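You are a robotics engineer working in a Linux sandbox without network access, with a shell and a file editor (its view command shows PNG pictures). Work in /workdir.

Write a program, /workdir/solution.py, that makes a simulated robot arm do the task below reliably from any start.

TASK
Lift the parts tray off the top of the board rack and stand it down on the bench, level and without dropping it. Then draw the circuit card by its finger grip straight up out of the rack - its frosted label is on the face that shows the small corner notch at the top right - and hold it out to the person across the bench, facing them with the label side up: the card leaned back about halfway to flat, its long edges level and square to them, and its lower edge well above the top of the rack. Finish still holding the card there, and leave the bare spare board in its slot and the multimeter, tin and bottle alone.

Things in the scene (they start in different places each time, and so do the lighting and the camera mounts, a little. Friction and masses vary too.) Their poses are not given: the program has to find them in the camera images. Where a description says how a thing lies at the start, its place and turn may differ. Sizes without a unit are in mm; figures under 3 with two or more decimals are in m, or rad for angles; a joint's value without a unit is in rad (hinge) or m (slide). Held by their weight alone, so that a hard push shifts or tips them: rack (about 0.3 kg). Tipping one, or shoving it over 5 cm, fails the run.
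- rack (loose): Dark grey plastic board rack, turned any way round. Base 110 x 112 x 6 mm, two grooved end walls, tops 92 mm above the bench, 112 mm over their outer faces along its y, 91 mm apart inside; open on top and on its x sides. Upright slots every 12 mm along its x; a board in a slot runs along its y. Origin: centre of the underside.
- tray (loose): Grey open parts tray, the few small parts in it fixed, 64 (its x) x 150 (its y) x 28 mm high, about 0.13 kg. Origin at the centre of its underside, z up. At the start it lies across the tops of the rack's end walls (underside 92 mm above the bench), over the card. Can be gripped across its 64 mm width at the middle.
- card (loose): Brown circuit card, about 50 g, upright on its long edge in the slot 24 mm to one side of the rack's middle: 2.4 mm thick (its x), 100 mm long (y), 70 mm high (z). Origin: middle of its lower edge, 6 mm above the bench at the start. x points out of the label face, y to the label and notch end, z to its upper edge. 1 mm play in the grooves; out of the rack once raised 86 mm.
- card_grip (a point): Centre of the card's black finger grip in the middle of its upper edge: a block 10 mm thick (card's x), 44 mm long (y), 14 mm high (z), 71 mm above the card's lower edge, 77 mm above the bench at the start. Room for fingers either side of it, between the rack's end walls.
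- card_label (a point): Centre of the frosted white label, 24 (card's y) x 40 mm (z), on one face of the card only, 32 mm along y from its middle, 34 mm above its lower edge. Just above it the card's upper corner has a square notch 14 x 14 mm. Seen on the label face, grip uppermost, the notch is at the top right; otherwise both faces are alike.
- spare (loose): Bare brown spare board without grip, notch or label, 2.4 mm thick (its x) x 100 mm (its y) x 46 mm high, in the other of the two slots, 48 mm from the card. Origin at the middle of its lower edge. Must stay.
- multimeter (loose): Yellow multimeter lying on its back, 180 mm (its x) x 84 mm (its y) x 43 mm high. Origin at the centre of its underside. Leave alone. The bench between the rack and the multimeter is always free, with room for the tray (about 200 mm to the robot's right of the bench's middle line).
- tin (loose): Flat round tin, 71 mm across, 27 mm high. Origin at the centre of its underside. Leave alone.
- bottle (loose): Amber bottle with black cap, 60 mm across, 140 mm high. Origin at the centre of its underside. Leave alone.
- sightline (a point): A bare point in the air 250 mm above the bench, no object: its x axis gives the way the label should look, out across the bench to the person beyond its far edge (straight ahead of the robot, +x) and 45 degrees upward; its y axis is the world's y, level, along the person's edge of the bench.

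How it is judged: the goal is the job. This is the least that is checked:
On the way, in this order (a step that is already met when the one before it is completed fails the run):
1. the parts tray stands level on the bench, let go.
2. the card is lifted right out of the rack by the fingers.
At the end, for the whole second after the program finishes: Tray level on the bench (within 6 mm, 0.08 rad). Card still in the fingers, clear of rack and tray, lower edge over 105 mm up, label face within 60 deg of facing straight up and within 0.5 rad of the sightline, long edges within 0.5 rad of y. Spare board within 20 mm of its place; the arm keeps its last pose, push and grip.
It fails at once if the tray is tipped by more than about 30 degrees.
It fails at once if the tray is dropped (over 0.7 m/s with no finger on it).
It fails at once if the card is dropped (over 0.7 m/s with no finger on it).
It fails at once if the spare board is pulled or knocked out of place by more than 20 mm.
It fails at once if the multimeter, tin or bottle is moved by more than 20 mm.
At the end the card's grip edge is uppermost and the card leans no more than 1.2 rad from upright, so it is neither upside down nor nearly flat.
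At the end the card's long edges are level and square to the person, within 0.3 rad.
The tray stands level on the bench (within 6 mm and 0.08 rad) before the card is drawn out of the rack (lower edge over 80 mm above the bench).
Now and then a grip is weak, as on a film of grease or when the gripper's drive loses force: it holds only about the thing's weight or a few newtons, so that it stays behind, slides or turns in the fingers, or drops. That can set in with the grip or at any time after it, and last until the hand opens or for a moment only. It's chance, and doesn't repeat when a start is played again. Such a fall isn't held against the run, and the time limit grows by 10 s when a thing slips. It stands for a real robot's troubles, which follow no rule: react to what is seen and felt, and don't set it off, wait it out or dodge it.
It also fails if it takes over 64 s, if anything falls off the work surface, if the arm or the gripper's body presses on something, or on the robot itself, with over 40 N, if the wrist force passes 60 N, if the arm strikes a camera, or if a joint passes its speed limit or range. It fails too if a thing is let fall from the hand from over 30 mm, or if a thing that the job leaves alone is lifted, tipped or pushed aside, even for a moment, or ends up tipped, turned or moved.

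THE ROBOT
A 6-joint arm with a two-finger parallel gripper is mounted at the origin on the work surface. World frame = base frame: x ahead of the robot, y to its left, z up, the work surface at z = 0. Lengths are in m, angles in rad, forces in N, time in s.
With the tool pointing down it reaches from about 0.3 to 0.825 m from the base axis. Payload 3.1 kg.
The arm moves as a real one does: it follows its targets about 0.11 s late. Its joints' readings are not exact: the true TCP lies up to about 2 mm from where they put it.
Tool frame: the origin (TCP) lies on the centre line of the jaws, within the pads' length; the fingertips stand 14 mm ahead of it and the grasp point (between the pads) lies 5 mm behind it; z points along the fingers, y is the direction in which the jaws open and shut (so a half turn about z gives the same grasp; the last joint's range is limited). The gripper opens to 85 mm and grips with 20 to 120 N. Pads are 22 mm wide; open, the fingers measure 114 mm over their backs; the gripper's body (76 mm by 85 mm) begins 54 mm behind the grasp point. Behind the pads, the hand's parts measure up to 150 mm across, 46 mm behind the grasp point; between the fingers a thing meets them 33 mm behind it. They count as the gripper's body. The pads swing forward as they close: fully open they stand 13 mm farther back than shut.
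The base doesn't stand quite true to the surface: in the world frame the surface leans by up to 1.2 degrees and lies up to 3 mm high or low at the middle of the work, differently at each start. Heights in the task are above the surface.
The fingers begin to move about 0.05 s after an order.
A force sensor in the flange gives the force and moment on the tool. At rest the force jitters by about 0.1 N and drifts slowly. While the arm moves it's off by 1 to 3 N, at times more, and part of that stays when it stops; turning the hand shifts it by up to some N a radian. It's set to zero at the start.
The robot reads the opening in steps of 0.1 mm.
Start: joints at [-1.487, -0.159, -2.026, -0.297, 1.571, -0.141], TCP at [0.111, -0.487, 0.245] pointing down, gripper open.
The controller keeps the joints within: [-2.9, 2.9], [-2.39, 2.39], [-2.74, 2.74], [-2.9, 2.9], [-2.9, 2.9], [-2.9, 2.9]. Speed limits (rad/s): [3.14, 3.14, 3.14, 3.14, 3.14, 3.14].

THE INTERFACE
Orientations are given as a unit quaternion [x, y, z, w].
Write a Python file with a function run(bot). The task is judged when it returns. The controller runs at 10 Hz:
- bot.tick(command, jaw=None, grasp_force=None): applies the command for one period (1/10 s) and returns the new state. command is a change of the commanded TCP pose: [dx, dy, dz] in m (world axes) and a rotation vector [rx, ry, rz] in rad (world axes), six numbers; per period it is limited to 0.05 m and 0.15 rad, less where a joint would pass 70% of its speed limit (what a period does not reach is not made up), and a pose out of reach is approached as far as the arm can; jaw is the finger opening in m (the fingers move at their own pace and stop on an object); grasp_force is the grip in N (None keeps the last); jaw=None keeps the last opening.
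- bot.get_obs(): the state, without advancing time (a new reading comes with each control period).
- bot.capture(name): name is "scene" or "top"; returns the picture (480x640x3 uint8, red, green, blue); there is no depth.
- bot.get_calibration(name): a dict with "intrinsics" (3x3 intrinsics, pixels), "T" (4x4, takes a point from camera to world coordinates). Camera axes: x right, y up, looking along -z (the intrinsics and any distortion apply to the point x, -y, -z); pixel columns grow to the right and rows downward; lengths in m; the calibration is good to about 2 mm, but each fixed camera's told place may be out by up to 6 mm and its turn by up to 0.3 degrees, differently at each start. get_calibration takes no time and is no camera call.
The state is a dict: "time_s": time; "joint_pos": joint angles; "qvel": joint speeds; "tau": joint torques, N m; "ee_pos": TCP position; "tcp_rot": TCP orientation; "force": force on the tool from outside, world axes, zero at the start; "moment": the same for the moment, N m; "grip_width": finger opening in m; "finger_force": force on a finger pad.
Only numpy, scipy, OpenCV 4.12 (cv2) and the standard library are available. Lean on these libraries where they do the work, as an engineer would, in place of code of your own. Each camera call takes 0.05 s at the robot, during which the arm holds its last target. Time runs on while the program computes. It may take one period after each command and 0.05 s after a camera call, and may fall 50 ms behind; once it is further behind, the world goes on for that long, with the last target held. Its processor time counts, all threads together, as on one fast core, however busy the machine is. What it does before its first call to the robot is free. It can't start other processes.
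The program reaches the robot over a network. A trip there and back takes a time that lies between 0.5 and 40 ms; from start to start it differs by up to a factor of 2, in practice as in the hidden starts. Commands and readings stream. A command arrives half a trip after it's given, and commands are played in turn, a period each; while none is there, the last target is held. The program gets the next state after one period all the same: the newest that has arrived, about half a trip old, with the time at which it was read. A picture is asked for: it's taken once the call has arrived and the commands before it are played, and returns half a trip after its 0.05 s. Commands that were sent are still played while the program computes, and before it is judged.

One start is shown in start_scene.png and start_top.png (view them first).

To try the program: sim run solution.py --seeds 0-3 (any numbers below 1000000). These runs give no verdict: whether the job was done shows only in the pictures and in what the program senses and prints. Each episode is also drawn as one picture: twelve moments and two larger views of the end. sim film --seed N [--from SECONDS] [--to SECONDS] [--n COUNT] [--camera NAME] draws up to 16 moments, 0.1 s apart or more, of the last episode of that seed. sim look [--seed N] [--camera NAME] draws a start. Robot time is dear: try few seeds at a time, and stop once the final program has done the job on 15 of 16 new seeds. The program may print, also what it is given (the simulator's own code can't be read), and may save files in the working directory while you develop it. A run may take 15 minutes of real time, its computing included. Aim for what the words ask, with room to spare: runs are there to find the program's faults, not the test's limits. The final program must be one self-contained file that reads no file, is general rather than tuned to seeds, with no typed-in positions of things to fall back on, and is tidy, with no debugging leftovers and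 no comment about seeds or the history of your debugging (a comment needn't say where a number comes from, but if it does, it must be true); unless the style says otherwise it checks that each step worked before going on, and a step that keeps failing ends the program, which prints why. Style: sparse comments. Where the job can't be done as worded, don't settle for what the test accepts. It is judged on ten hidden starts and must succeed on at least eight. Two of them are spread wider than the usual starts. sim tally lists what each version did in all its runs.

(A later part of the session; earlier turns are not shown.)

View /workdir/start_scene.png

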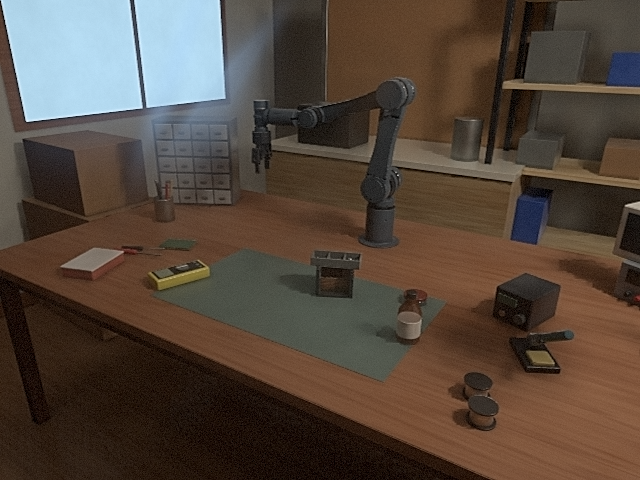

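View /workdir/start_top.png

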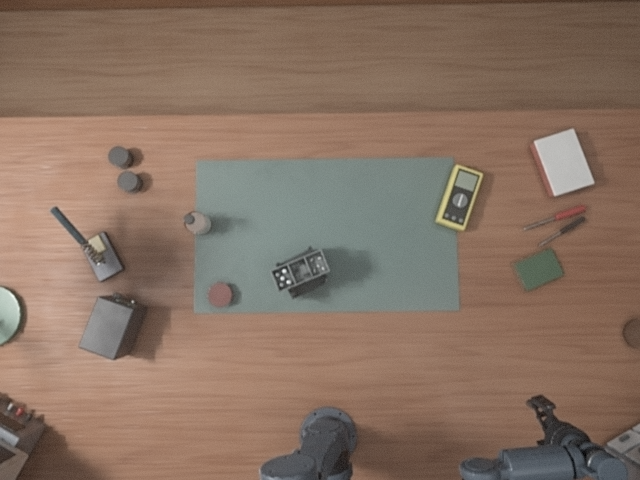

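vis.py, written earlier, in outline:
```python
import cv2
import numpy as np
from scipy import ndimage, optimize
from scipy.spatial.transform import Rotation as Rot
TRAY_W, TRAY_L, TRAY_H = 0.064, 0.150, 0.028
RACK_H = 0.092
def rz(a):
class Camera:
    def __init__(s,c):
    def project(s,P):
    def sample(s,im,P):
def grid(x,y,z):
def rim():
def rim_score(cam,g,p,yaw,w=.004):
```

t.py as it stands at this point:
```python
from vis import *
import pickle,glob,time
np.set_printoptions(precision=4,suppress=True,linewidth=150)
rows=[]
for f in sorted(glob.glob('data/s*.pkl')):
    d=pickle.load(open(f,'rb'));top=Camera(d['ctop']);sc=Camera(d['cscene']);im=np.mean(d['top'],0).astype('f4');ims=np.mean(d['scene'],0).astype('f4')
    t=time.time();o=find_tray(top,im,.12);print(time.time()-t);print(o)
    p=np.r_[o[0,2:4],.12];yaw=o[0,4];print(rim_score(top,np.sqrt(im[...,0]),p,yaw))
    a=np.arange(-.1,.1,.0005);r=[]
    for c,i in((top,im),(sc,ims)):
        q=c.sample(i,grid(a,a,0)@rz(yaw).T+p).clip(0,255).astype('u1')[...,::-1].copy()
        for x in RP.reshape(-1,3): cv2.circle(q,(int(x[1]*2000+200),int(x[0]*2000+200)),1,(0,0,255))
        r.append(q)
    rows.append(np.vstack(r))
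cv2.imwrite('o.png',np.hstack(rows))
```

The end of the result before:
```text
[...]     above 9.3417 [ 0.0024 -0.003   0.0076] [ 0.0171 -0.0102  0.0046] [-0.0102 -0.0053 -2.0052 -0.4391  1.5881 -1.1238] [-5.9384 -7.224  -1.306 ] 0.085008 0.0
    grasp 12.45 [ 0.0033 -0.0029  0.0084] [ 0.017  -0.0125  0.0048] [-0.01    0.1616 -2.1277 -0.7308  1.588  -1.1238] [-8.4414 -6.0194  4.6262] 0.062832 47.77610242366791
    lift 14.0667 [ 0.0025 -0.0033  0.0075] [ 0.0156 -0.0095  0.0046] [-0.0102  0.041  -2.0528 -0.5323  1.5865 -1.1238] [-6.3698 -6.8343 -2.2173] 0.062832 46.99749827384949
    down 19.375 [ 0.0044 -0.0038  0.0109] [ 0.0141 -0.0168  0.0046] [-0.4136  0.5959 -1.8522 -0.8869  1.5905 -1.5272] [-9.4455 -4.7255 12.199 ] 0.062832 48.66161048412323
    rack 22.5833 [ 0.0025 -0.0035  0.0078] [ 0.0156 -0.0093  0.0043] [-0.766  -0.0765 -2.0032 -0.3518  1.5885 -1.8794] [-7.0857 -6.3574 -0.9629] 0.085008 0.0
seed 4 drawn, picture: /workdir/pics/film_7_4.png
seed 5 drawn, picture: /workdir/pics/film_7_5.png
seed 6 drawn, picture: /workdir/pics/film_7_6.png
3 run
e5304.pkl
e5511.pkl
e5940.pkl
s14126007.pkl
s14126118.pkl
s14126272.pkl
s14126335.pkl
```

```bash
cd /workdir; cat > t.py <<'E'
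from vis import *
import pickle,glob,time
np.set_printoptions(precision=2,suppress=True,linewidth=170)
rows=[]
for f in ['5940','5511','5304']:
    d=pickle.load(open('data/e%s.pkl'%f,'rb'));top=Camera(d['ctop']);sc=Camera(d['cscene'])
    a=np.arange(-.08,.08,.0005);r=[]
    for n in('c0','c1','c2'):
        o,im,_=d[n];M=Rot.from_quat(o['tcp_rot']).as_matrix()
        q=top.sample(im,grid(a,a,0)+o['ee_pos']).clip(0,255).astype('u1')[...,::-1].copy();cv2.circle(q,(160,160),2,(0,0,255));r.append(q)
    t=d['t'];p=np.r_[t[2:4],.084]
    r.append((255*(top.sample(d['rack'][1],grid(a,a,0)@rz(t[4]).T+p).clip(0,255)/255)**.6).astype('u1')[...,::-1])
    u,v=sc.project(p).astype(int);r.append(cv2.resize(d['rack'][2][v-30:v+50,u-40:u+40,::-1].astype('u1'),(320,320),interpolation=cv2.INTER_CUBIC))
    rows.append(np.hstack(r))
    print(f)
    for o,p,q in d['log']:
        if 10.5<o['time_s']<14.6 or 17.4<o['time_s']<19.4: print('%.1f'%o['time_s'],o['ee_pos']*1e3,'%.1f'%(p[2]*1e3),o['force'],o['moment'],'%.1f %.1f'%(o['grip_width']*1e3,o['finger_force']))
cv2.imwrite('o.png',np.vstack(rows))
E
python3 t.py
```

View /workdir/o.png

View /workdir/pics/film_7_5.png

```text
5940
10.6 [596.25  28.81 119.75] 110.3 [ 3.05 -0.51 -0.12] [ 0.01 -0.08  0.01] 85.0 0.0
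10.7 [596.23  28.8  116.06] 109.0 [ 2.55 -1.09 -0.07] [-0.01 -0.07  0.02] 85.0 0.0
10.8 [596.31  28.8  114.61] 109.0 [ 2.02 -1.05 -0.32] [-0.01 -0.06  0.01] 85.0 0.0
10.9 [596.43  28.8  114.49] 109.0 [ 1.77 -0.64  0.28] [-0.01 -0.07  0.01] 85.0 0.0
11.0 [596.46  28.81 114.5 ] 109.0 [ 2.32 -0.7   0.21] [-0.   -0.06  0.02] 85.0 0.0
11.1 [596.44  28.8  114.47] 109.0 [ 2.36 -0.52  0.29] [-0.   -0.07  0.  ] 79.5 0.0
11.2 [596.42  28.8  114.41] 109.0 [ 1.98 -0.82  0.28] [-0.01 -0.05  0.01] 65.9 0.0
11.3 [596.93  28.95 115.1 ] 109.0 [ 3.4  -1.02  1.76] [-0.06 -0.2   0.  ] 63.0 47.7
11.4 [596.82  28.91 114.9 ] 109.0 [ 1.9  -0.25  3.3 ] [0.03 0.   0.02] 63.0 48.2
11.5 [596.82  28.93 114.9 ] 109.0 [ 1.91 -0.75  2.73] [-0.02  0.04 -0.  ] 63.0 48.2
11.6 [596.83  28.93 114.91] 109.0 [ 1.95 -0.61  2.49] [ 0.    0.04 -0.01] 63.0 48.1
11.7 [596.82  28.92 114.9 ] 109.0 [ 2.14 -0.22  2.28] [-0.02  0.04 -0.  ] 63.0 48.1
11.8 [596.82  28.92 114.91] 109.0 [ 2.41 -0.59  2.11] [-0.   -0.06 -0.01] 63.0 48.1
11.9 [596.72  28.94 114.68] 109.0 [ 3.07 -0.55  2.39] [-0.04 -0.13  0.  ] 63.6 18.7
12.0 [596.67  28.96 114.54] 109.0 [ 2.98 -0.55  2.38] [ 0.02 -0.16  0.01] 63.6 17.8
12.1 [596.66  28.95 114.51] 109.0 [ 3.27 -0.03  2.42] [ 0.01 -0.15  0.02] 63.6 17.8
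12.2 [596.67  28.96 114.52] 109.0 [ 3.44 -0.4   2.57] [ 0.   -0.16  0.01] 63.6 17.8
12.5 [596.2   28.98 114.09] 110.7 [ 3.83 -0.44  2.79] [ 0.01 -0.2   0.  ] 63.6 17.9
12.6 [594.93  29.07 112.89] 115.3 [ 3.79 -0.12  2.16] [ 0.04 -0.21  0.02] 63.6 17.8
12.7 [592.25  29.2  113.1 ] 122.2 [ 2.98 -0.15 -1.77] [ 0.01 -0.07  0.01] 63.6 17.4
12.8 [592.24  29.19 120.15] 130.5 [ 2.56 -1.68 -1.74] [-0.04 -0.05  0.02] 63.6 17.4
12.9 [594.3   29.07 131.76] 139.5 [ 2.71 -0.19 -1.28] [ 0.01 -0.08  0.01] 63.6 17.4
13.0 [595.25  29.02 142.46] 148.5 [ 2.67 -0.78 -0.68] [-0.   -0.08  0.01] 63.6 17.4
13.1 [595.77  28.99 152.38] 156.8 [ 3.03  0.01 -1.47] [ 0.01 -0.09 -0.01] 63.6 17.5
13.2 [596.08  28.98 161.14] 163.7 [ 3.21 -0.37 -1.71] [ 0.02 -0.07  0.02] 63.6 17.5
13.3 [596.25  28.97 168.2 ] 168.3 [ 2.76 -0.16 -0.76] [-0.01 -0.07  0.01] 63.6 17.5
13.4 [596.35  28.96 172.92] 170.0 [ 2.3  -0.14 -0.39] [ 0.   -0.07 -0.  ] 63.6 17.5
13.5 [596.29  28.94 174.81] 170.0 [ 2.76 -0.48 -1.44] [ 0.01 -0.08  0.01] 63.6 17.5
13.6 [596.14  28.95 174.9 ] 170.0 [ 2.51 -0.65 -2.  ] [-0.   -0.08 -0.  ] 63.6 17.5
13.7 [596.15  28.96 174.93] 170.0 [ 2.43 -0.29 -1.63] [ 0.   -0.09 -0.01] 63.6 17.5
13.8 [596.19  28.96 174.98] 170.0 [ 2.53 -0.39 -1.81] [-0.   -0.07  0.01] 63.6 17.5
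14.1 [596.3   28.1  175.08] 170.0 [ 3.44  0.67 -1.59] [ 0.06 -0.08 -0.01] 63.6 17.5
14.2 [596.52  22.73 175.13] 170.0 [ 2.77  0.97 -1.59] [ 0.08 -0.06 -0.01] 63.6 17.4
14.3 [596.96   9.59 175.48] 170.0 [ 1.87 -0.34 -2.65] [ 0.06 -0.07  0.02] 63.6 17.5
14.4 [597.26 -10.25 175.83] 170.0 [ 2.92 -0.   -2.12] [ 0.06 -0.07 -0.  ] 63.6 17.4
14.5 [598.37 -34.95 178.54] 170.0 [ 1.27 -1.65  0.64] [ 0.06 -0.03 -0.01] 63.6 17.4
14.6 [599.71 -62.44 180.3 ] 170.0 [ 1.86 -1.35 -0.18] [ 0.01 -0.06  0.02] 63.6 17.5
17.5 [ 602.27 -183.28   35.84] 29.2 [ 3.62 -0.5  -1.15] [ 0.   -0.1   0.01] 63.6 17.8
17.6 [ 602.28 -183.29   34.45] 27.6 [ 3.02 -0.24 -0.79] [ 0.01 -0.08 -0.  ] 63.6 17.8
17.7 [ 602.26 -183.28   32.87] 25.9 [ 3.64 -0.34 -1.04] [ 0.01 -0.09 -0.01] 63.6 17.8
17.8 [ 602.27 -183.29   31.21] 24.2 [ 3.25 -0.3  -0.96] [-0.01 -0.09  0.01] 63.6 17.8
17.9 [ 602.27 -183.28   29.44] 22.3 [ 2.68 -0.12 -0.82] [ 0.01 -0.06  0.01] 63.6 17.8
18.0 [ 602.26 -183.29   27.6 ] 20.4 [ 2.95 -0.48 -1.16] [-0.01 -0.07 -0.  ] 63.6 17.8
18.1 [ 602.26 -183.28   25.71] 18.5 [ 3.2  -1.59 -0.77] [-0.02 -0.08  0.02] 63.6 17.8
18.2 [ 602.27 -183.28   23.79] 16.5 [ 2.86 -1.74 -0.86] [-0.04 -0.08  0.02] 63.6 17.8
18.3 [ 602.54 -183.36   22.28] 14.6 [ 1.74 -1.16  1.05] [-0.06  0.13 -0.01] 63.6 18.0
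18.4 [ 602.77 -183.53   20.8 ] 12.7 [ 2.91 -2.29  2.2 ] [-0.16 -0.   -0.  ] 63.6 19.0
18.5 [ 603.32 -183.58   19.69] 10.8 [-0.5   1.95 13.58] [ 0.22  0.78 -0.06] 63.2 45.7
18.6 [ 604.02 -183.86   19.66] 10.8 [-2.02  0.32 15.34] [-0.03  1.16 -0.06] 63.2 45.8
18.7 [ 604.16 -183.94   19.67] 10.8 [-2.15  0.29 15.87] [-0.01  1.2  -0.07] 63.2 45.8
18.8 [ 604.19 -183.94   19.68] 10.8 [-2.35  0.83 15.69] [ 0.03  1.21 -0.07] 63.2 45.8
18.9 [ 604.19 -183.94   19.68] 10.8 [-2.3   0.43 15.7 ] [ 0.01  1.21 -0.06] 63.2 45.8
19.2 [ 602.9  -183.2    17.18] 10.8 [ 1.56 -1.38 -0.96] [ 0.01 -0.01 -0.  ] 68.9 0.0
19.3 [ 602.74 -183.14   16.6 ] 10.8 [ 2.91 -1.23  0.39] [-0.02 -0.09 -0.  ] 82.4 0.0
5511
10.6 [550.33  64.81 113.83] 109.0 [-1.86 -3.01 -0.43] [-0.18  0.11  0.13] 85.0 0.0
10.7 [550.48  64.81 113.74] 109.0 [-1.75 -2.84 -0.07] [-0.18  0.11  0.12] 85.0 0.0
10.8 [550.48  64.81 113.71] 109.0 [-1.51 -3.09  0.06] [-0.17  0.14  0.13] 85.0 0.0
10.9 [550.46  64.82 113.69] 109.0 [-1.93 -3.22  0.21] [-0.19  0.13  0.13] 79.5 0.0
11.0 [550.5   64.92 113.75] 109.0 [-1.54 -2.24  1.01] [0.05 0.11 0.11] 65.9 0.5
11.1 [550.99  64.82 114.34] 109.0 [ 0.02 -3.3   2.32] [-0.18 -0.07  0.12] 62.8 47.4
11.2 [550.92  64.8  114.21] 109.0 [-1.13 -3.44  1.66] [-0.21  0.12  0.11] 62.8 47.7
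11.3 [550.82  64.84 114.05] 109.0 [-1.29 -2.97  1.32] [-0.09 -0.    0.07] 63.6 16.4
11.4 [550.78  64.85 113.99] 109.0 [-0.84 -2.92 -0.56] [-0.12  0.05  0.1 ] 63.9 5.0
11.5 [550.78  64.85 113.98] 109.0 [-0.95 -2.84 -0.63] [-0.12  0.02  0.1 ] 64.0 4.7
11.6 [550.77  64.85 113.98] 109.0 [-0.72 -2.96 -0.44] [-0.12  0.04  0.09] 64.0 4.7
11.7 [550.78  64.84 113.99] 109.0 [-1.12 -3.07  0.02] [-0.12  0.04  0.09] 64.0 4.7
11.8 [550.79  64.83 113.9 ] 109.0 [-1.47 -3.3   0.12] [-0.15  0.05  0.09] 64.0 5.1
11.9 [550.73  64.78 113.7 ] 109.0 [-1.32 -3.58  0.14] [-0.2   0.07  0.11] 64.0 4.7
12.0 [550.59  64.79 113.55] 109.0 [-0.97 -3.36  0.55] [-0.18  0.05  0.1 ] 64.0 4.7
12.3 [549.84  64.82 112.78] 110.7 [-1.32 -3.19  0.32] [-0.17  0.06  0.12] 64.0 4.8
12.4 [548.45  64.87 111.59] 115.3 [-0.56 -3.03  0.44] [-0.07 -0.    0.13] 64.0 4.8
12.5 [546.35  64.84 113.24] 122.2 [-2.38 -3.59 -1.18] [-0.19  0.14  0.12] 64.0 3.0
12.6 [547.08  64.8  121.19] 130.5 [-2.52 -3.45 -0.41] [-0.25  0.15  0.15] 63.9 3.9
12.7 [548.7   64.9  131.95] 139.5 [-2.74 -3.01 -1.17] [-0.23  0.14  0.13] 57.2 0.0
12.8 [549.54  64.91 142.31] 148.5 [-1.92 -2.95  0.14] [-0.17  0.15  0.14] 42.0 0.0
12.9 [549.96  64.89 151.96] 156.8 [-1.5  -3.25 -1.41] [-0.21  0.11  0.14] 26.1 0.0
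13.0 [550.2   64.87 160.57] 163.7 [-2.89 -3.78 -0.1 ] [-0.2   0.14  0.15] 10.0 0.0
13.1 [550.33  64.85 167.52] 168.3 [-2.27 -3.26 -1.35] [-0.25  0.13  0.15] 0.0 0.0
13.2 [550.42  64.86 172.21] 170.0 [-1.62 -3.31 -0.9 ] [-0.22  0.09  0.12] 0.0 0.0
13.3 [550.34  64.85 174.07] 170.0 [-1.36 -3.92 -0.71] [-0.24  0.08  0.13] 0.0 0.0
13.4 [550.19  64.83 174.18] 170.0 [-1.45 -3.92 -0.71] [-0.26  0.08  0.12] 0.0 0.0
13.5 [550.19  64.83 174.2 ] 170.0 [-1.61 -4.07 -0.83] [-0.27  0.09  0.13] 0.0 0.0
13.6 [550.24  64.82 174.27] 170.0 [-1.45 -3.83 -0.88] [-0.27  0.09  0.13] 0.0 0.0
13.9 [550.36  64.8  174.41] 170.0 [-1.6  -3.61 -0.8 ] [-0.26  0.08  0.12] 0.0 0.0
14.0 [551.23  61.35 175.02] 170.0 [-1.96 -2.75 -0.73] [-0.17  0.14  0.15] 0.0 0.0
14.1 [553.82  50.   176.89] 170.0 [-3.58 -1.35  0.29] [-0.13  0.17  0.14] 0.0 0.0
14.2 [557.78  32.13 178.05] 170.0 [-1.89 -1.05  0.64] [-0.11  0.15  0.13] 0.0 0.0
14.3 [561.96   9.93 177.8 ] 170.0 [-1.51 -2.71  0.32] [-0.15  0.14  0.14] 0.0 0.0
14.4 [567.08 -15.62 177.88] 170.0 [-0.2  -3.26  0.28] [-0.18  0.15  0.12] 0.0 0.0
14.5 [572.54 -43.23 177.91] 170.0 [-2.29 -2.6   0.76] [-0.17  0.18  0.13] 0.0 0.0
17.4 [ 599.18 -183.39   36.35] 30.6 [-2.29 -3.05  0.48] [-0.16  0.17  0.13] 0.0 0.0
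17.5 [ 599.18 -183.37   35.08] 29.2 [-2.04 -3.44  0.17] [-0.19  0.13  0.12] 0.0 0.0
17.6 [ 599.18 -183.39   33.67] 27.6 [-2.26 -3.35 -0.38] [-0.19  0.14  0.15] 0.0 0.0
17.7 [ 599.17 -183.39   32.12] 25.9 [-1.9  -3.48 -0.09] [-0.21  0.13  0.14] 0.0 0.0
17.8 [ 599.18 -183.38   30.45] 24.2 [-2.67 -3.39 -0.62] [-0.22  0.14  0.15] 0.0 0.0
17.9 [ 599.17 -183.37   28.68] 22.3 [-1.21 -3.7  -0.53] [-0.21  0.11  0.13] 0.0 0.0
18.0 [ 599.18 -183.37   26.84] 20.4 [-1.04 -2.96  0.04] [-0.23  0.08  0.11] 0.0 0.0
18.1 [ 599.18 -183.37   24.95] 18.5 [-1.71 -3.85  0.1 ] [-0.22  0.14  0.15] 0.0 0.0
18.2 [ 599.17 -183.39   23.02] 16.5 [-2.69 -4.02  0.64] [-0.22  0.17  0.17] 0.0 0.0
18.3 [ 599.19 -183.38   21.09] 14.6 [-2.34 -3.13  0.27] [-0.17  0.16  0.12] 0.0 0.0
18.4 [ 599.17 -183.39   19.15] 12.7 [-1.8  -3.3   0.57] [-0.18  0.14  0.12] 0.0 0.0
18.5 [ 599.17 -183.39   17.25] 10.8 [-1.25 -3.58 -0.  ] [-0.19  0.13  0.13] 0.0 0.0
18.6 [ 599.14 -183.37   15.39] 9.1 [-2.59 -3.06  0.46] [-0.18  0.17  0.14] 0.0 0.0
18.7 [ 599.1  -183.36   13.58] 7.4 [-1.91 -3.5   0.51] [-0.17  0.14  0.12] 0.0 0.0
18.8 [ 599.07 -183.35   11.88] 5.8 [-2.06 -3.7   0.39] [-0.21  0.13  0.13] 0.0 0.0
18.9 [ 599.02 -183.31   10.27] 4.4 [-1.69 -3.16  0.6 ] [-0.18  0.16  0.13] 0.0 0.0
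19.0 [ 599.21 -183.36    9.37] 3.2 [-5.93 -2.11  5.47] [0.08 0.92 0.16] 0.0 2.2
19.1 [ 599.39 -183.45    9.21] 3.2 [-16.48   2.3   17.95] [1.   3.01 0.18] 0.0 8.9
19.2 [ 599.39 -183.45    9.22] 3.2 [-17.2    2.73  16.87] [1.04 3.06 0.18] 0.0 8.1
19.3 [ 599.38 -183.45    9.22] 3.2 [-17.02   3.02  17.8 ] [1.06 3.07 0.19] 0.0 8.6
5304
10.6 [533.23  68.53 143.7 ] 127.0 [-6.18 -5.89 -0.2 ] [-0.21  0.22 -0.31] 85.0 0.0
10.7 [533.16  68.53 135.21] 119.7 [-6.96 -7.7  -0.07] [-0.22  0.21 -0.31] 85.0 0.0
10.8 [533.09  68.52 127.92] 114.0 [-7.55 -7.51 -0.72] [-0.21  0.23 -0.33] 85.0 0.0
10.8 [533.04  68.52 122.24] 110.3 [-6.09 -6.89 -0.03] [-0.23  0.22 -0.29] 85.0 0.0
10.9 [533.02  68.52 118.56] 109.0 [-7.77 -6.96 -0.76] [-0.2   0.24 -0.33] 85.0 0.0
11.1 [533.09  68.51 117.09] 109.0 [-7.47 -6.8  -0.34] [-0.2   0.22 -0.32] 85.0 0.0
11.2 [533.2   68.52 116.93] 109.0 [-6.96 -6.92 -0.63] [-0.2   0.23 -0.31] 85.0 0.0
11.2 [533.21  68.52 116.92] 109.0 [-7.1  -6.85 -0.5 ] [-0.2   0.22 -0.3 ] 85.0 0.0
11.3 [533.2   68.52 116.91] 109.0 [-6.81 -6.95 -0.33] [-0.22  0.22 -0.34] 79.5 0.0
11.4 [533.21  68.92 116.91] 109.0 [-8.87 -6.91  1.76] [-0.12  0.66 -0.31] 65.9 1.1
11.6 [533.78  68.79 117.59] 109.0 [-4.78 -6.81  1.22] [-0.21  0.03 -0.28] 62.8 47.0
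11.7 [533.67  68.71 117.43] 109.0 [-6.23 -6.85  1.28] [-0.15  0.24 -0.32] 62.8 47.4
11.8 [533.67  68.7  117.42] 109.0 [-6.27 -6.59  1.51] [-0.13  0.29 -0.31] 62.8 47.4
11.8 [533.67  68.71 117.43] 109.0 [-5.96 -6.55  1.47] [-0.12  0.28 -0.3 ] 62.8 47.4
11.9 [533.66  68.71 117.42] 109.0 [-5.99 -6.77  1.11] [-0.12  0.29 -0.29] 62.8 47.4
12.1 [533.67  68.72 117.44] 109.0 [-6.17 -6.22  1.24] [-0.09  0.28 -0.32] 62.8 47.4
12.2 [533.67  68.7  117.43] 109.0 [-5.91 -6.36  1.23] [-0.03  0.27 -0.32] 62.8 47.4
12.2 [533.66  68.7  117.42] 109.0 [-6.27 -6.02  1.11] [ 0.01  0.27 -0.32] 62.8 47.4
12.3 [533.69  68.69 117.4 ] 109.0 [-8.07 -6.36  4.15] [ 0.04  0.68 -0.31] 62.8 47.7
12.4 [533.7   68.69 117.4 ] 109.0 [-8.44 -6.02  4.63] [ 0.07  0.7  -0.31] 62.8 47.8
12.8 [533.69  68.67 117.39] 110.7 [-6.04 -6.04  4.87] [ 0.1   0.25 -0.33] 62.8 47.8
12.9 [533.54  68.62 117.39] 115.3 [-4.85 -5.63  4.45] [ 0.03 -0.06 -0.32] 62.8 47.8
13.0 [530.48  68.32 117.64] 122.2 [-5.79 -6.73 -0.15] [-0.1  -0.04 -0.28] 62.8 47.3
13.1 [528.9   68.3  122.41] 130.5 [-5.67 -7.87 -4.27] [-0.17  0.25 -0.28] 62.8 47.0
13.2 [531.    68.3  133.84] 139.5 [-5.14 -5.71 -2.3 ] [-0.2   0.19 -0.29] 62.8 47.0
13.3 [532.03  68.3  144.66] 148.5 [-7.22 -7.23 -2.86] [-0.23  0.23 -0.31] 62.8 47.0
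13.4 [532.59  68.3  154.71] 156.8 [-7.29 -6.98 -2.  ] [-0.18  0.24 -0.31] 62.8 47.0
13.5 [532.89  68.3  163.52] 163.7 [-6.97 -6.75 -2.12] [-0.19  0.23 -0.3 ] 62.8 47.0
13.6 [533.05  68.3  170.61] 168.3 [-6.77 -7.41 -1.42] [-0.24  0.22 -0.32] 62.8 47.0
13.7 [533.14  68.31 175.35] 170.0 [-6.45 -6.96 -1.53] [-0.21  0.21 -0.31] 62.8 47.0
13.8 [533.07  68.31 177.26] 170.0 [-6.33 -6.36 -1.7 ] [-0.2   0.22 -0.3 ] 62.8 47.0
13.9 [532.92  68.32 177.37] 170.0 [-6.25 -7.07 -2.05] [-0.2   0.23 -0.3 ] 62.8 47.0
14.0 [532.92  68.31 177.4 ] 170.0 [-6.46 -7.09 -2.38] [-0.2   0.22 -0.3 ] 62.8 47.0
14.1 [532.97  68.31 177.46] 170.0 [-6.37 -6.83 -2.22] [-0.2   0.22 -0.3 ] 62.8 47.0
14.4 [533.17  68.17 177.68] 170.0 [-6.45 -6.52 -2.19] [-0.17  0.23 -0.28] 62.8 47.0
14.5 [534.48  64.14 178.73] 170.0 [-6.57 -5.77 -2.1 ] [-0.14  0.25 -0.3 ] 62.8 47.0
14.6 [537.73  54.22 180.96] 170.0 [-7.01 -5.29 -1.13] [-0.07  0.24 -0.31] 62.8 47.0
17.5 [ 602.85 -183.25   42.98] 34.9 [-6.59 -5.78 -2.12] [-0.18  0.22 -0.29] 62.8 47.0
17.6 [ 602.81 -183.23   42.74] 34.5 [-6.43 -6.04 -2.07] [-0.17  0.23 -0.3 ] 62.8 47.0
17.7 [ 602.77 -183.21   42.27] 33.8 [-7.15 -6.12 -2.49] [-0.17  0.24 -0.28] 62.8 47.0
17.8 [ 602.75 -183.2    41.57] 32.9 [-6.41 -6.09 -1.78] [-0.18  0.25 -0.3 ] 62.8 47.0
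17.9 [ 602.72 -183.2    40.67] 31.8 [-6.14 -6.13 -2.03] [-0.19  0.23 -0.29] 62.8 47.0
18.0 [ 602.72 -183.18   39.57] 30.6 [-6.77 -6.34 -2.1 ] [-0.18  0.22 -0.27] 62.8 47.0
18.1 [ 602.71 -183.18   38.32] 29.2 [-6.59 -6.58 -1.65] [-0.18  0.23 -0.3 ] 62.8 47.0
18.2 [ 602.71 -183.18   36.91] 27.6 [-6.86 -6.63 -1.7 ] [-0.2   0.24 -0.32] 62.8 47.0
18.3 [ 602.7  -183.18   35.33] 25.9 [-6.82 -6.05 -1.46] [-0.23  0.22 -0.3 ] 62.8 47.0
18.4 [ 602.7  -183.18   33.67] 24.2 [-6.96 -6.55 -1.48] [-0.22  0.22 -0.31] 62.8 47.0
18.5 [ 602.7  -183.18   31.91] 22.3 [-6.75 -6.36 -1.29] [-0.23  0.22 -0.3 ] 62.8 47.0
18.6 [ 602.69 -183.16   30.04] 20.4 [-6.47 -6.47 -1.65] [-0.22  0.23 -0.31] 62.8 47.0
18.7 [ 602.69 -183.18   28.16] 18.5 [-6.72 -6.71 -1.37] [-0.21  0.23 -0.31] 62.8 47.0
18.8 [ 602.7  -183.18   26.23] 16.5 [-6.17 -6.45 -1.39] [-0.21  0.22 -0.3 ] 62.8 47.0
18.9 [ 602.7  -183.18   24.3 ] 14.6 [-7.13 -7.29 -2.46] [-0.22  0.25 -0.33] 62.8 47.0
19.0 [ 603.36 -183.44   23.51] 12.7 [-8.42 -5.91  5.47] [ 0.05  0.67 -0.28] 62.8 47.8
19.1 [ 604.19 -183.74   23.53] 12.7 [-9.69 -5.05 12.2 ] [ 0.32  1.17 -0.27] 62.8 48.6
19.2 [ 604.37 -183.79   23.55] 12.7 [-9.5  -4.71 12.41] [ 0.32  1.19 -0.27] 62.8 48.7
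19.3 [ 604.39 -183.79   23.56] 12.7 [-9.42 -4.92 12.03] [ 0.33  1.19 -0.26] 62.8 48.7
19.4 [ 604.38 -183.78   23.55] 12.7 [-9.45 -4.73 12.2 ] [ 0.34  1.21 -0.27] 62.8 48.7
```

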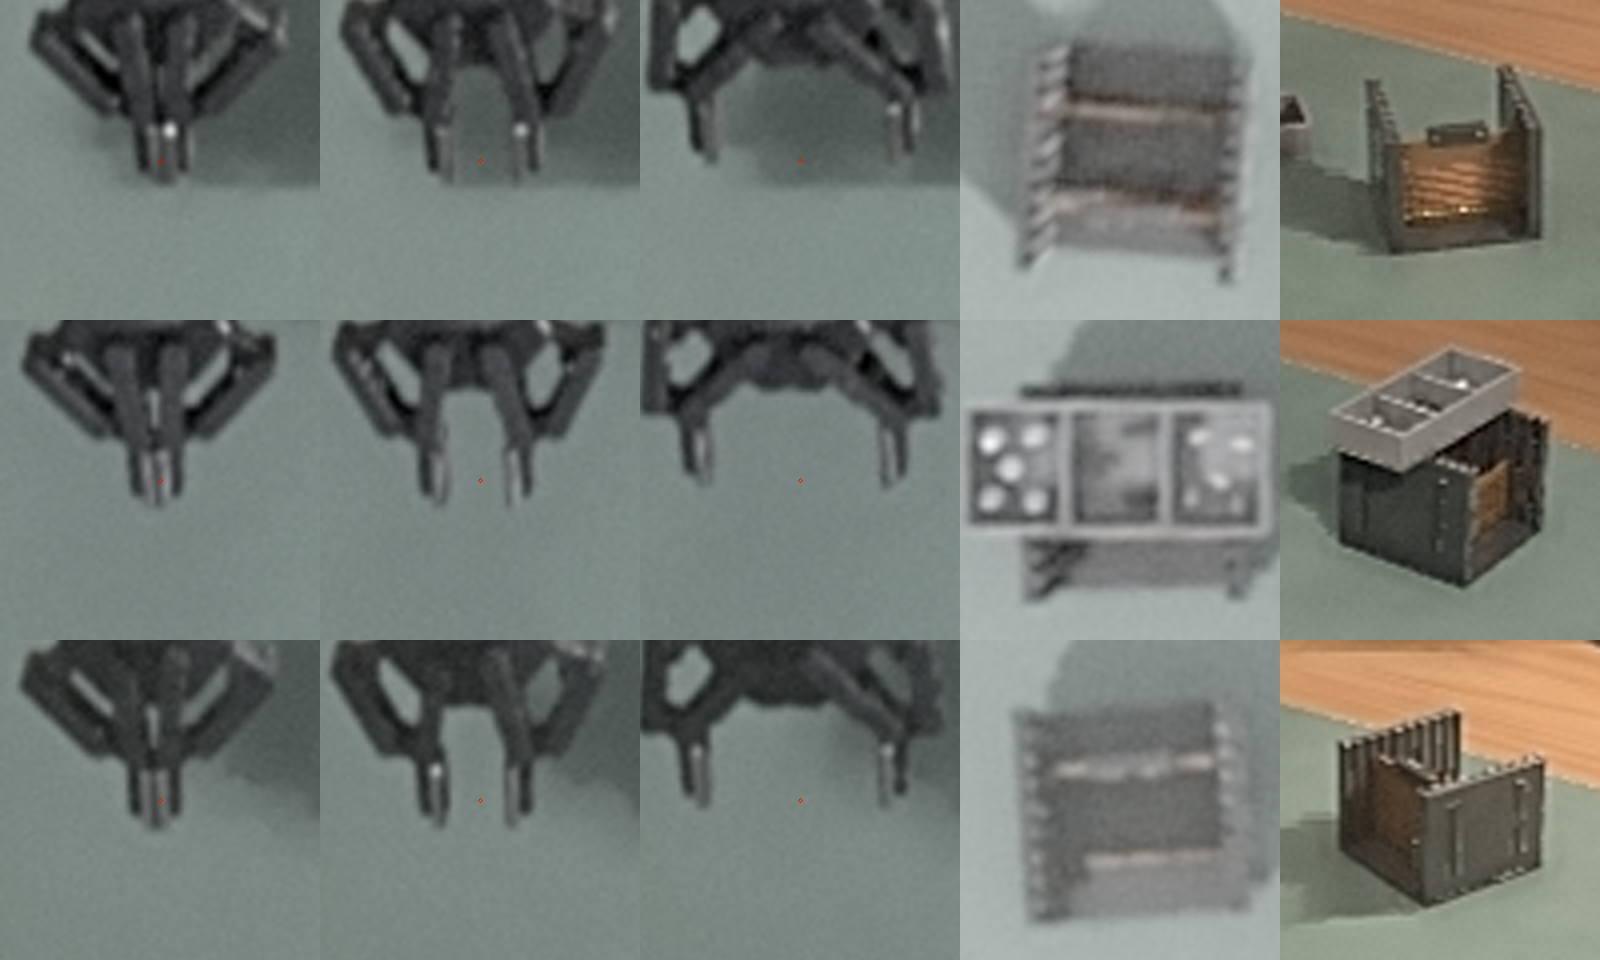

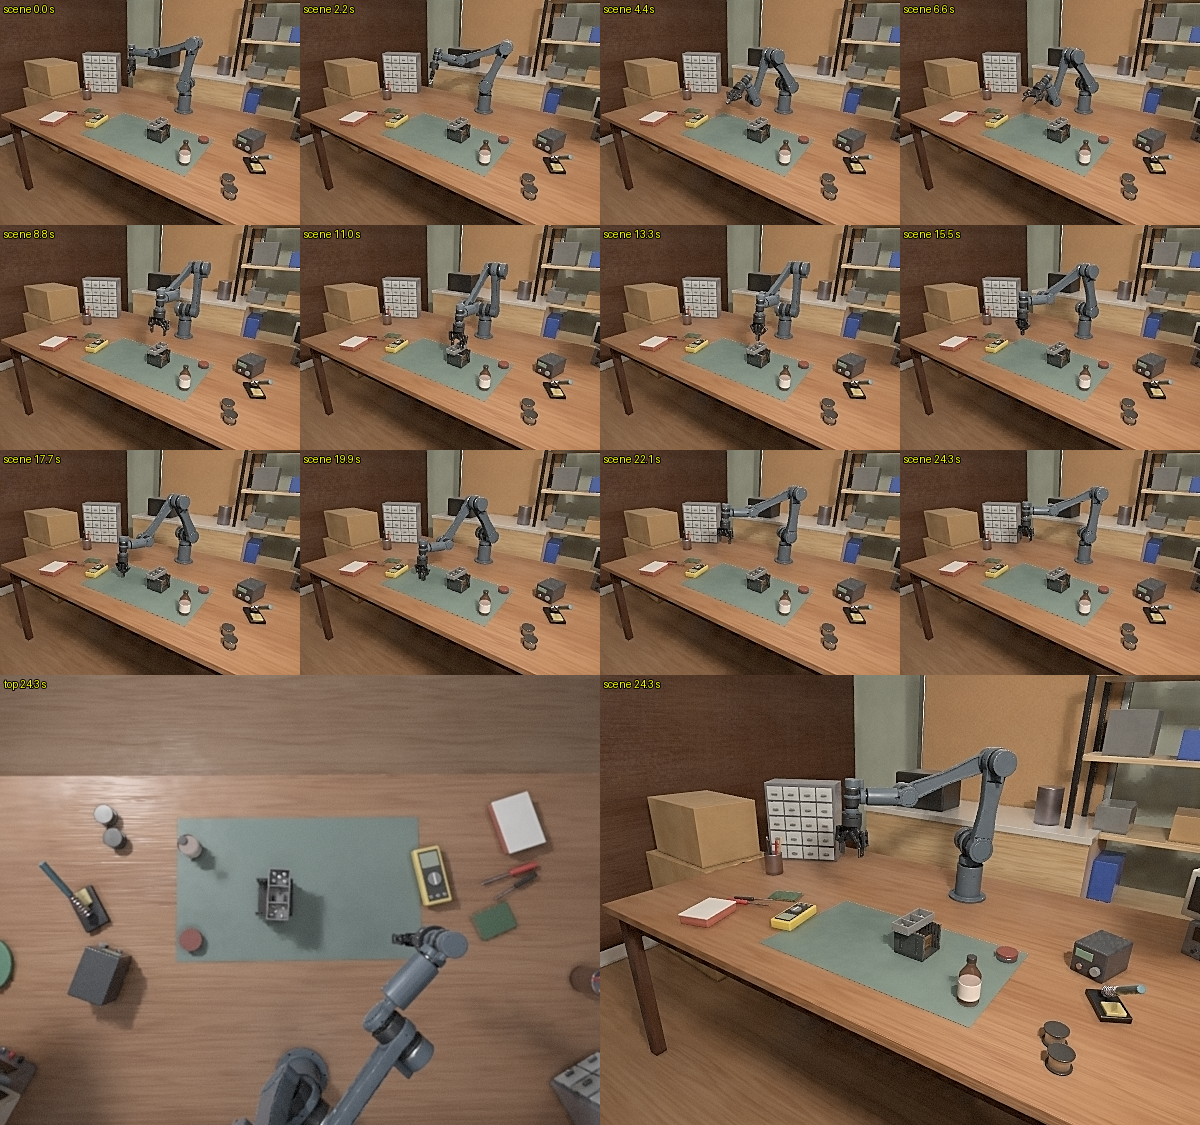

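```bash
cd /workdir; cat > t.py <<'E'
from vis import *
import pickle
rows=[]
for f in ['5940','5304']:
    d=pickle.load(open('data/e%s.pkl'%f,'rb'));top=Camera(d['ctop'])
    u,v=top.project(np.r_[d['t'][2:4],.05]).astype(int);im=d['rack'][1][v-36:v+36,u-36:u+36]
    L=np.log(im+8);ch=L[...,1]-L[...,0]
    r=[(255*(im/160)**.8)[...,::-1],np.dstack([128+ch*700]*3),np.dstack([128+(im[...,0]-im[...,1])*6]*3)]
    rows.append(np.hstack([cv2.resize(x.clip(0,255).astype('u1'),None,fx=8,fy=8,interpolation=cv2.INTER_NEAREST) for x in r]))
cv2.imwrite('o.png',np.vstack(rows))
E
python3 t.py
```

View /workdir/o.png

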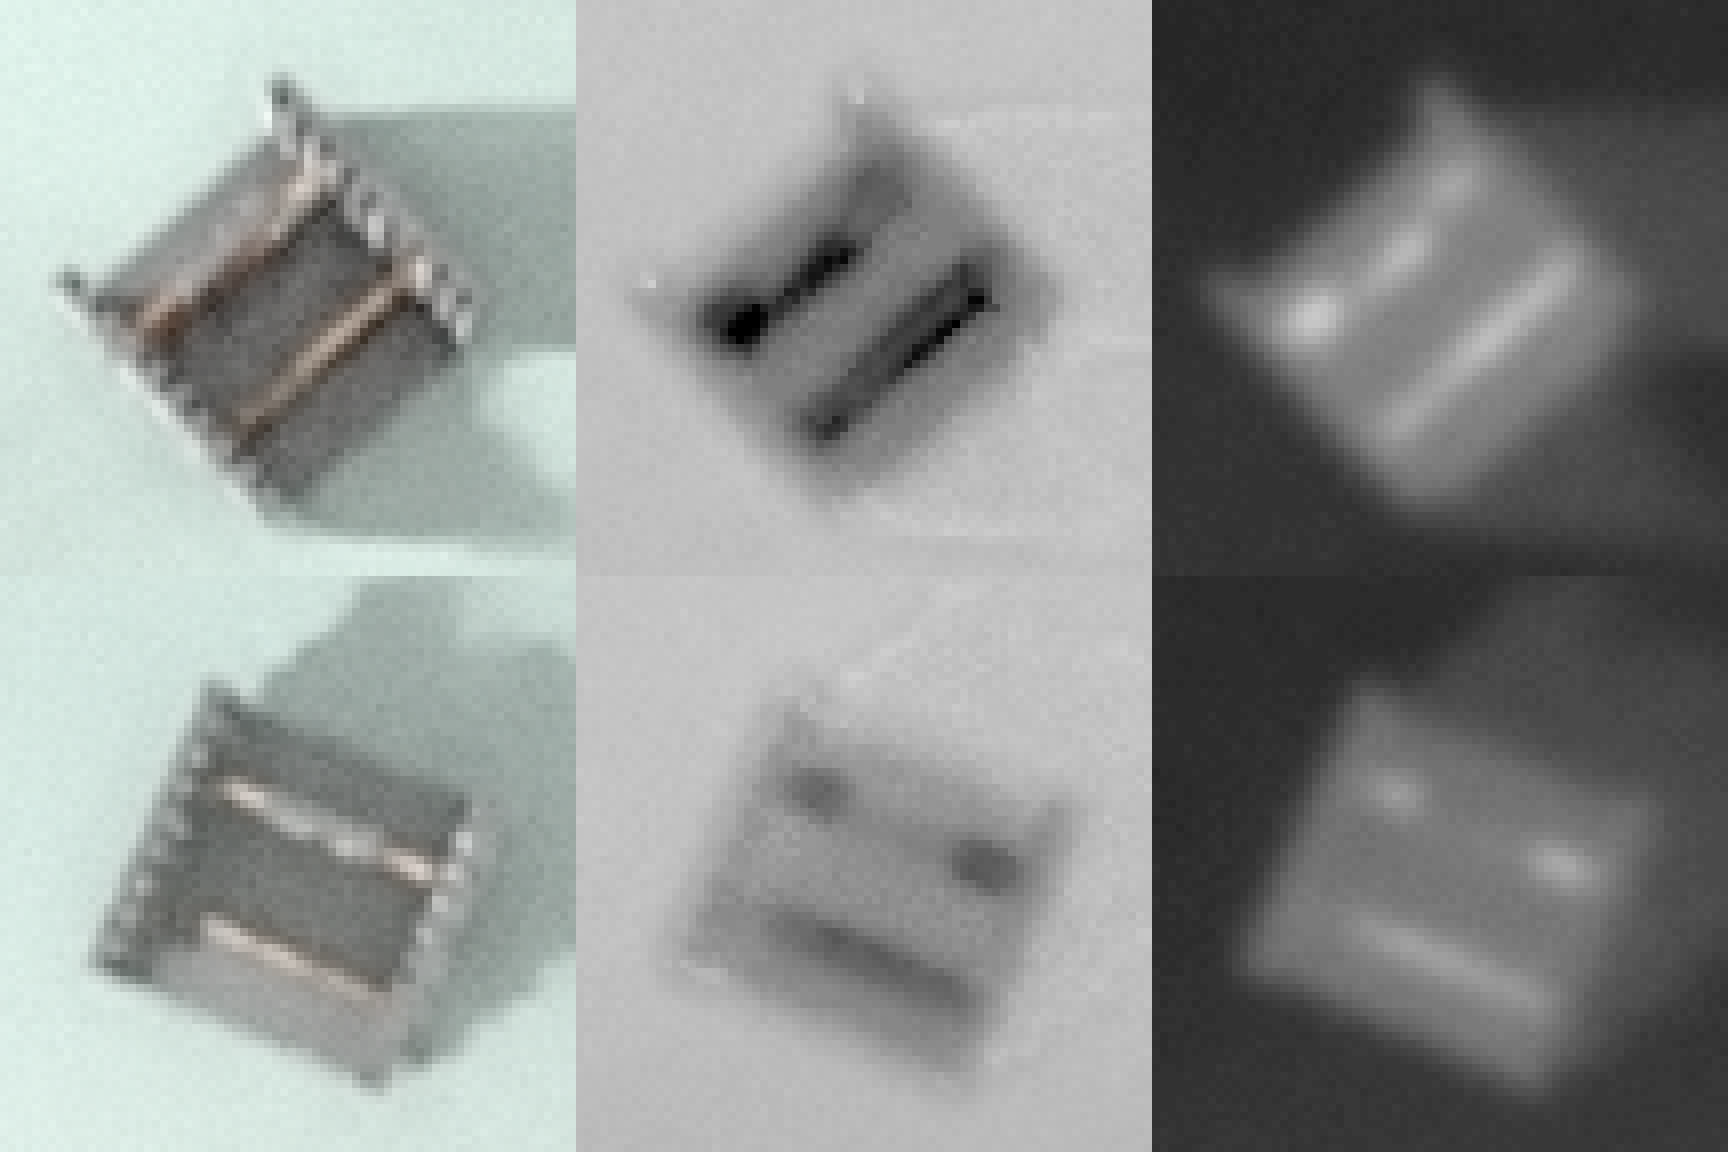

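```bash
cd /workdir; cat > fit.py <<'E'
from vis import *
import itertools
def box(x,y,z): return np.array(list(itertools.product(x,y,z)))/1000
GREY,BROWN=1,2
RACK=[(GREY,box((-55,55),(-56,56),(0,6))),(BROWN,box((-25.2,-22.8),(-46,46),(6,52))),(BROWN,box((22.8,25.2),(-46,46),(6,76))),(GREY,box((19,29),(-22,22),(70,84))),(GREY,box((-55,55),(-56,-46),(0,92))),(GREY,box((-55,55),(46,56),(0,92)))]
class View:
    S=5
    def __init__(s,cam,im,centre,radius,sig=1.3):
        s.cam=cam;s.sig=sig;s.o=np.rint(cam.project(centre)).astype(int)-radius;s.n=2*radius+1
        p=im[s.o[1]:s.o[1]+s.n,s.o[0]:s.o[0]+s.n];s.Y=cv2.cvtColor(p,cv2.COLOR_RGB2GRAY);s.D=p[...,0]-p[...,1];s.w=np.ones_like(s.Y)
    def cover(s,model,p,R):
        c=np.zeros((s.n*s.S,)*2+(3,),np.uint8);c[...,0]=255
        for k,b in model:
            uv=(s.cam.project(b@R.T+p)-s.o+.5)*s.S-.5
            cv2.fillConvexPoly(c,cv2.convexHull(np.rint(uv*16).astype(np.int32)),(np.eye(3)[k]*255).tolist(),cv2.LINE_8,4)
        return cv2.resize(c,(s.n,s.n),interpolation=cv2.INTER_AREA).astype('f4')/255
    def res(s,model,p,R):
        A=cv2.GaussianBlur(s.cover(model,p,R)*s.Y[...,None],(0,0),s.sig)*s.w[...,None];A=A.reshape(-1,3).astype(float);b=(s.D*s.w).ravel()
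        s.k=np.linalg.solve(A.T@A+np.eye(3),A.T@b);return b-A@s.k
def fit(f,x0,step):
    def jac(x): return np.array([(f(x+d)-f(x-d))/(2*d.sum()) for d in np.diag(step)]).T
    r=optimize.least_squares(f,x0,jac,x_scale=step,max_nfev=15,ftol=1e-3);return np.sqrt(np.mean(r.fun**2)),r.x
E
cat > t.py <<'E'
from fit import *
import pickle,time
np.set_printoptions(precision=4,suppress=True,linewidth=170)
rows=[]
for f in ['5940','5304','5511']:
    d=pickle.load(open('data/e%s.pkl'%f,'rb'));top=Camera(d['ctop']);t=d['t'];print(f,t)
    for n,h in(('c0',0),('c1',15)):
        o,im,_=d[n];M=Rot.from_quat(o['tcp_rot']).as_matrix();p=o['ee_pos']
        F=[(GREY,box((-11,11),(s*h,s*(h+12)),(-60,14))) for s in(-1,1)]
        v=View(top,im,p+[.022,0,0],16);e,x=fit(lambda x:v.res(F,p+[*x,0],M),np.zeros(2),np.array([.001,.001]));print(n,e,x*1e3,v.k)
    if f=='5511':continue
    o=find_tray(top,d['rack'][1],.028)[0];print('tray err',(o[2:4]-d['down'][0]['ee_pos'][:2])*1e3,o)
    for sig in(1,1.3,2,1.6):
      v=View(top,d['rack'][1],np.r_[t[2:4],.05],36,sig);r=[]
      for a in(0,np.pi):
        t0=time.time();g=lambda x:v.res(RACK,[*x[:2],0],rz(x[2]));e,x=fit(g,t[2:]+[0,0,a],np.array([.001,.001,.02]));print(sig,e,x,v.k,time.time()-t0)
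        r.append(128+g(x).reshape(73,73)*12)
    rows.append(np.hstack([128+v.D*6]+r))
cv2.imwrite('o.png',cv2.resize(np.vstack(rows).clip(0,255).astype('u1'),None,fx=5,fy=5))
E
python3 t.py
```

View /workdir/o.png

```text
5940 [1.4534 1.7373 0.5941 0.0323 0.8259]
c0 0.5092858653313665 [-10.1099   3.1026] [-0.0985 -0.0197  0.    ]
c1 0.5475008550965472 [-11.0023   3.1873] [-0.0981 -0.0267  0.    ]
tray err [-3.1422  3.8004] [ 1.0619  1.2792  0.601  -0.1801  0.8247]
1 1.2981397073087917 [0.5916 0.0392 0.7585] [-0.0983 -0.0039  0.1704] 0.021212339401245117
1 1.4729437016624551 [0.591  0.0389 3.8951] [-0.0983  0.0003  0.1619] 0.027263402938842773
1.3 1.1282609066708411 [0.5917 0.0393 0.7574] [-0.0987 -0.0038  0.196 ] 0.023953914642333984
1.3 1.3481365140513901 [0.591  0.0393 3.8847] [-0.0987  0.0014  0.1854] 0.029012680053710938
2 0.9126218384863048 [0.5918 0.0394 0.7542] [-0.0996 -0.0034  0.2505] 0.017682790756225586
2 1.1580411076839927 [0.5908 0.0391 3.8895] [-0.0997  0.0039  0.2361] 0.028628826141357422
1.6 1.0138235069746162 [0.5917 0.039  0.7601] [-0.099  -0.0026  0.2234] 0.02096104621887207
1.6 1.2342293524499117 [0.5908 0.0392 3.8916] [-0.0992  0.0029  0.2063] 0.022394418716430664
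5304 [1.597  1.8453 0.5304 0.0716 2.6799]
c0 0.5276516558803348 [-7.8248 -0.6018] [-0.0972 -0.0373  0.    ]
c1 0.468333115937244 [-8.1837 -2.2137] [-0.0972 -0.0501  0.    ]
tray err [-0.2576  2.1571] [ 1.1974  1.3214  0.6041 -0.1816  2.6752]
1 1.2233794577219919 [0.5212 0.0678 2.7458] [-0.0957 -0.0208  0.0898] 0.032007455825805664
1 1.012588100483018 [0.5211 0.068  5.8911] [-0.0956 -0.0245  0.1423] 0.0313112735748291
1.3 1.1542275158481268 [0.5212 0.068  2.7438] [-0.096  -0.02    0.1073] 0.020319461822509766
1.3 0.8993364701866693 [0.521  0.068  5.8929] [-0.096  -0.0246  0.1707] 0.0296018123626709
2 1.0771054938182634 [0.5209 0.0682 2.742 ] [-0.0969 -0.0179  0.1345] 0.018311262130737305
2 0.7708413842883809 [0.5207 0.068  5.8953] [-0.0967 -0.0249  0.2403] 0.017133235931396484
1.6 1.1064231103228135 [0.521  0.0678 2.7461] [-0.0964 -0.0193  0.1253] 0.026253700256347656
1.6 0.8200942477857709 [0.5209 0.0681 5.8915] [-0.0963 -0.0248  0.2057] 0.02001953125
5511 [1.6819 2.1015 0.5512 0.0683 1.5165]
c0 0.6750893986816924 [-7.3199 -1.5099] [-0.1009 -0.0244  0.    ]
c1 0.632660242804732 [-7.4773 -0.5495] [-0.1007 -0.0335  0.    ]
```

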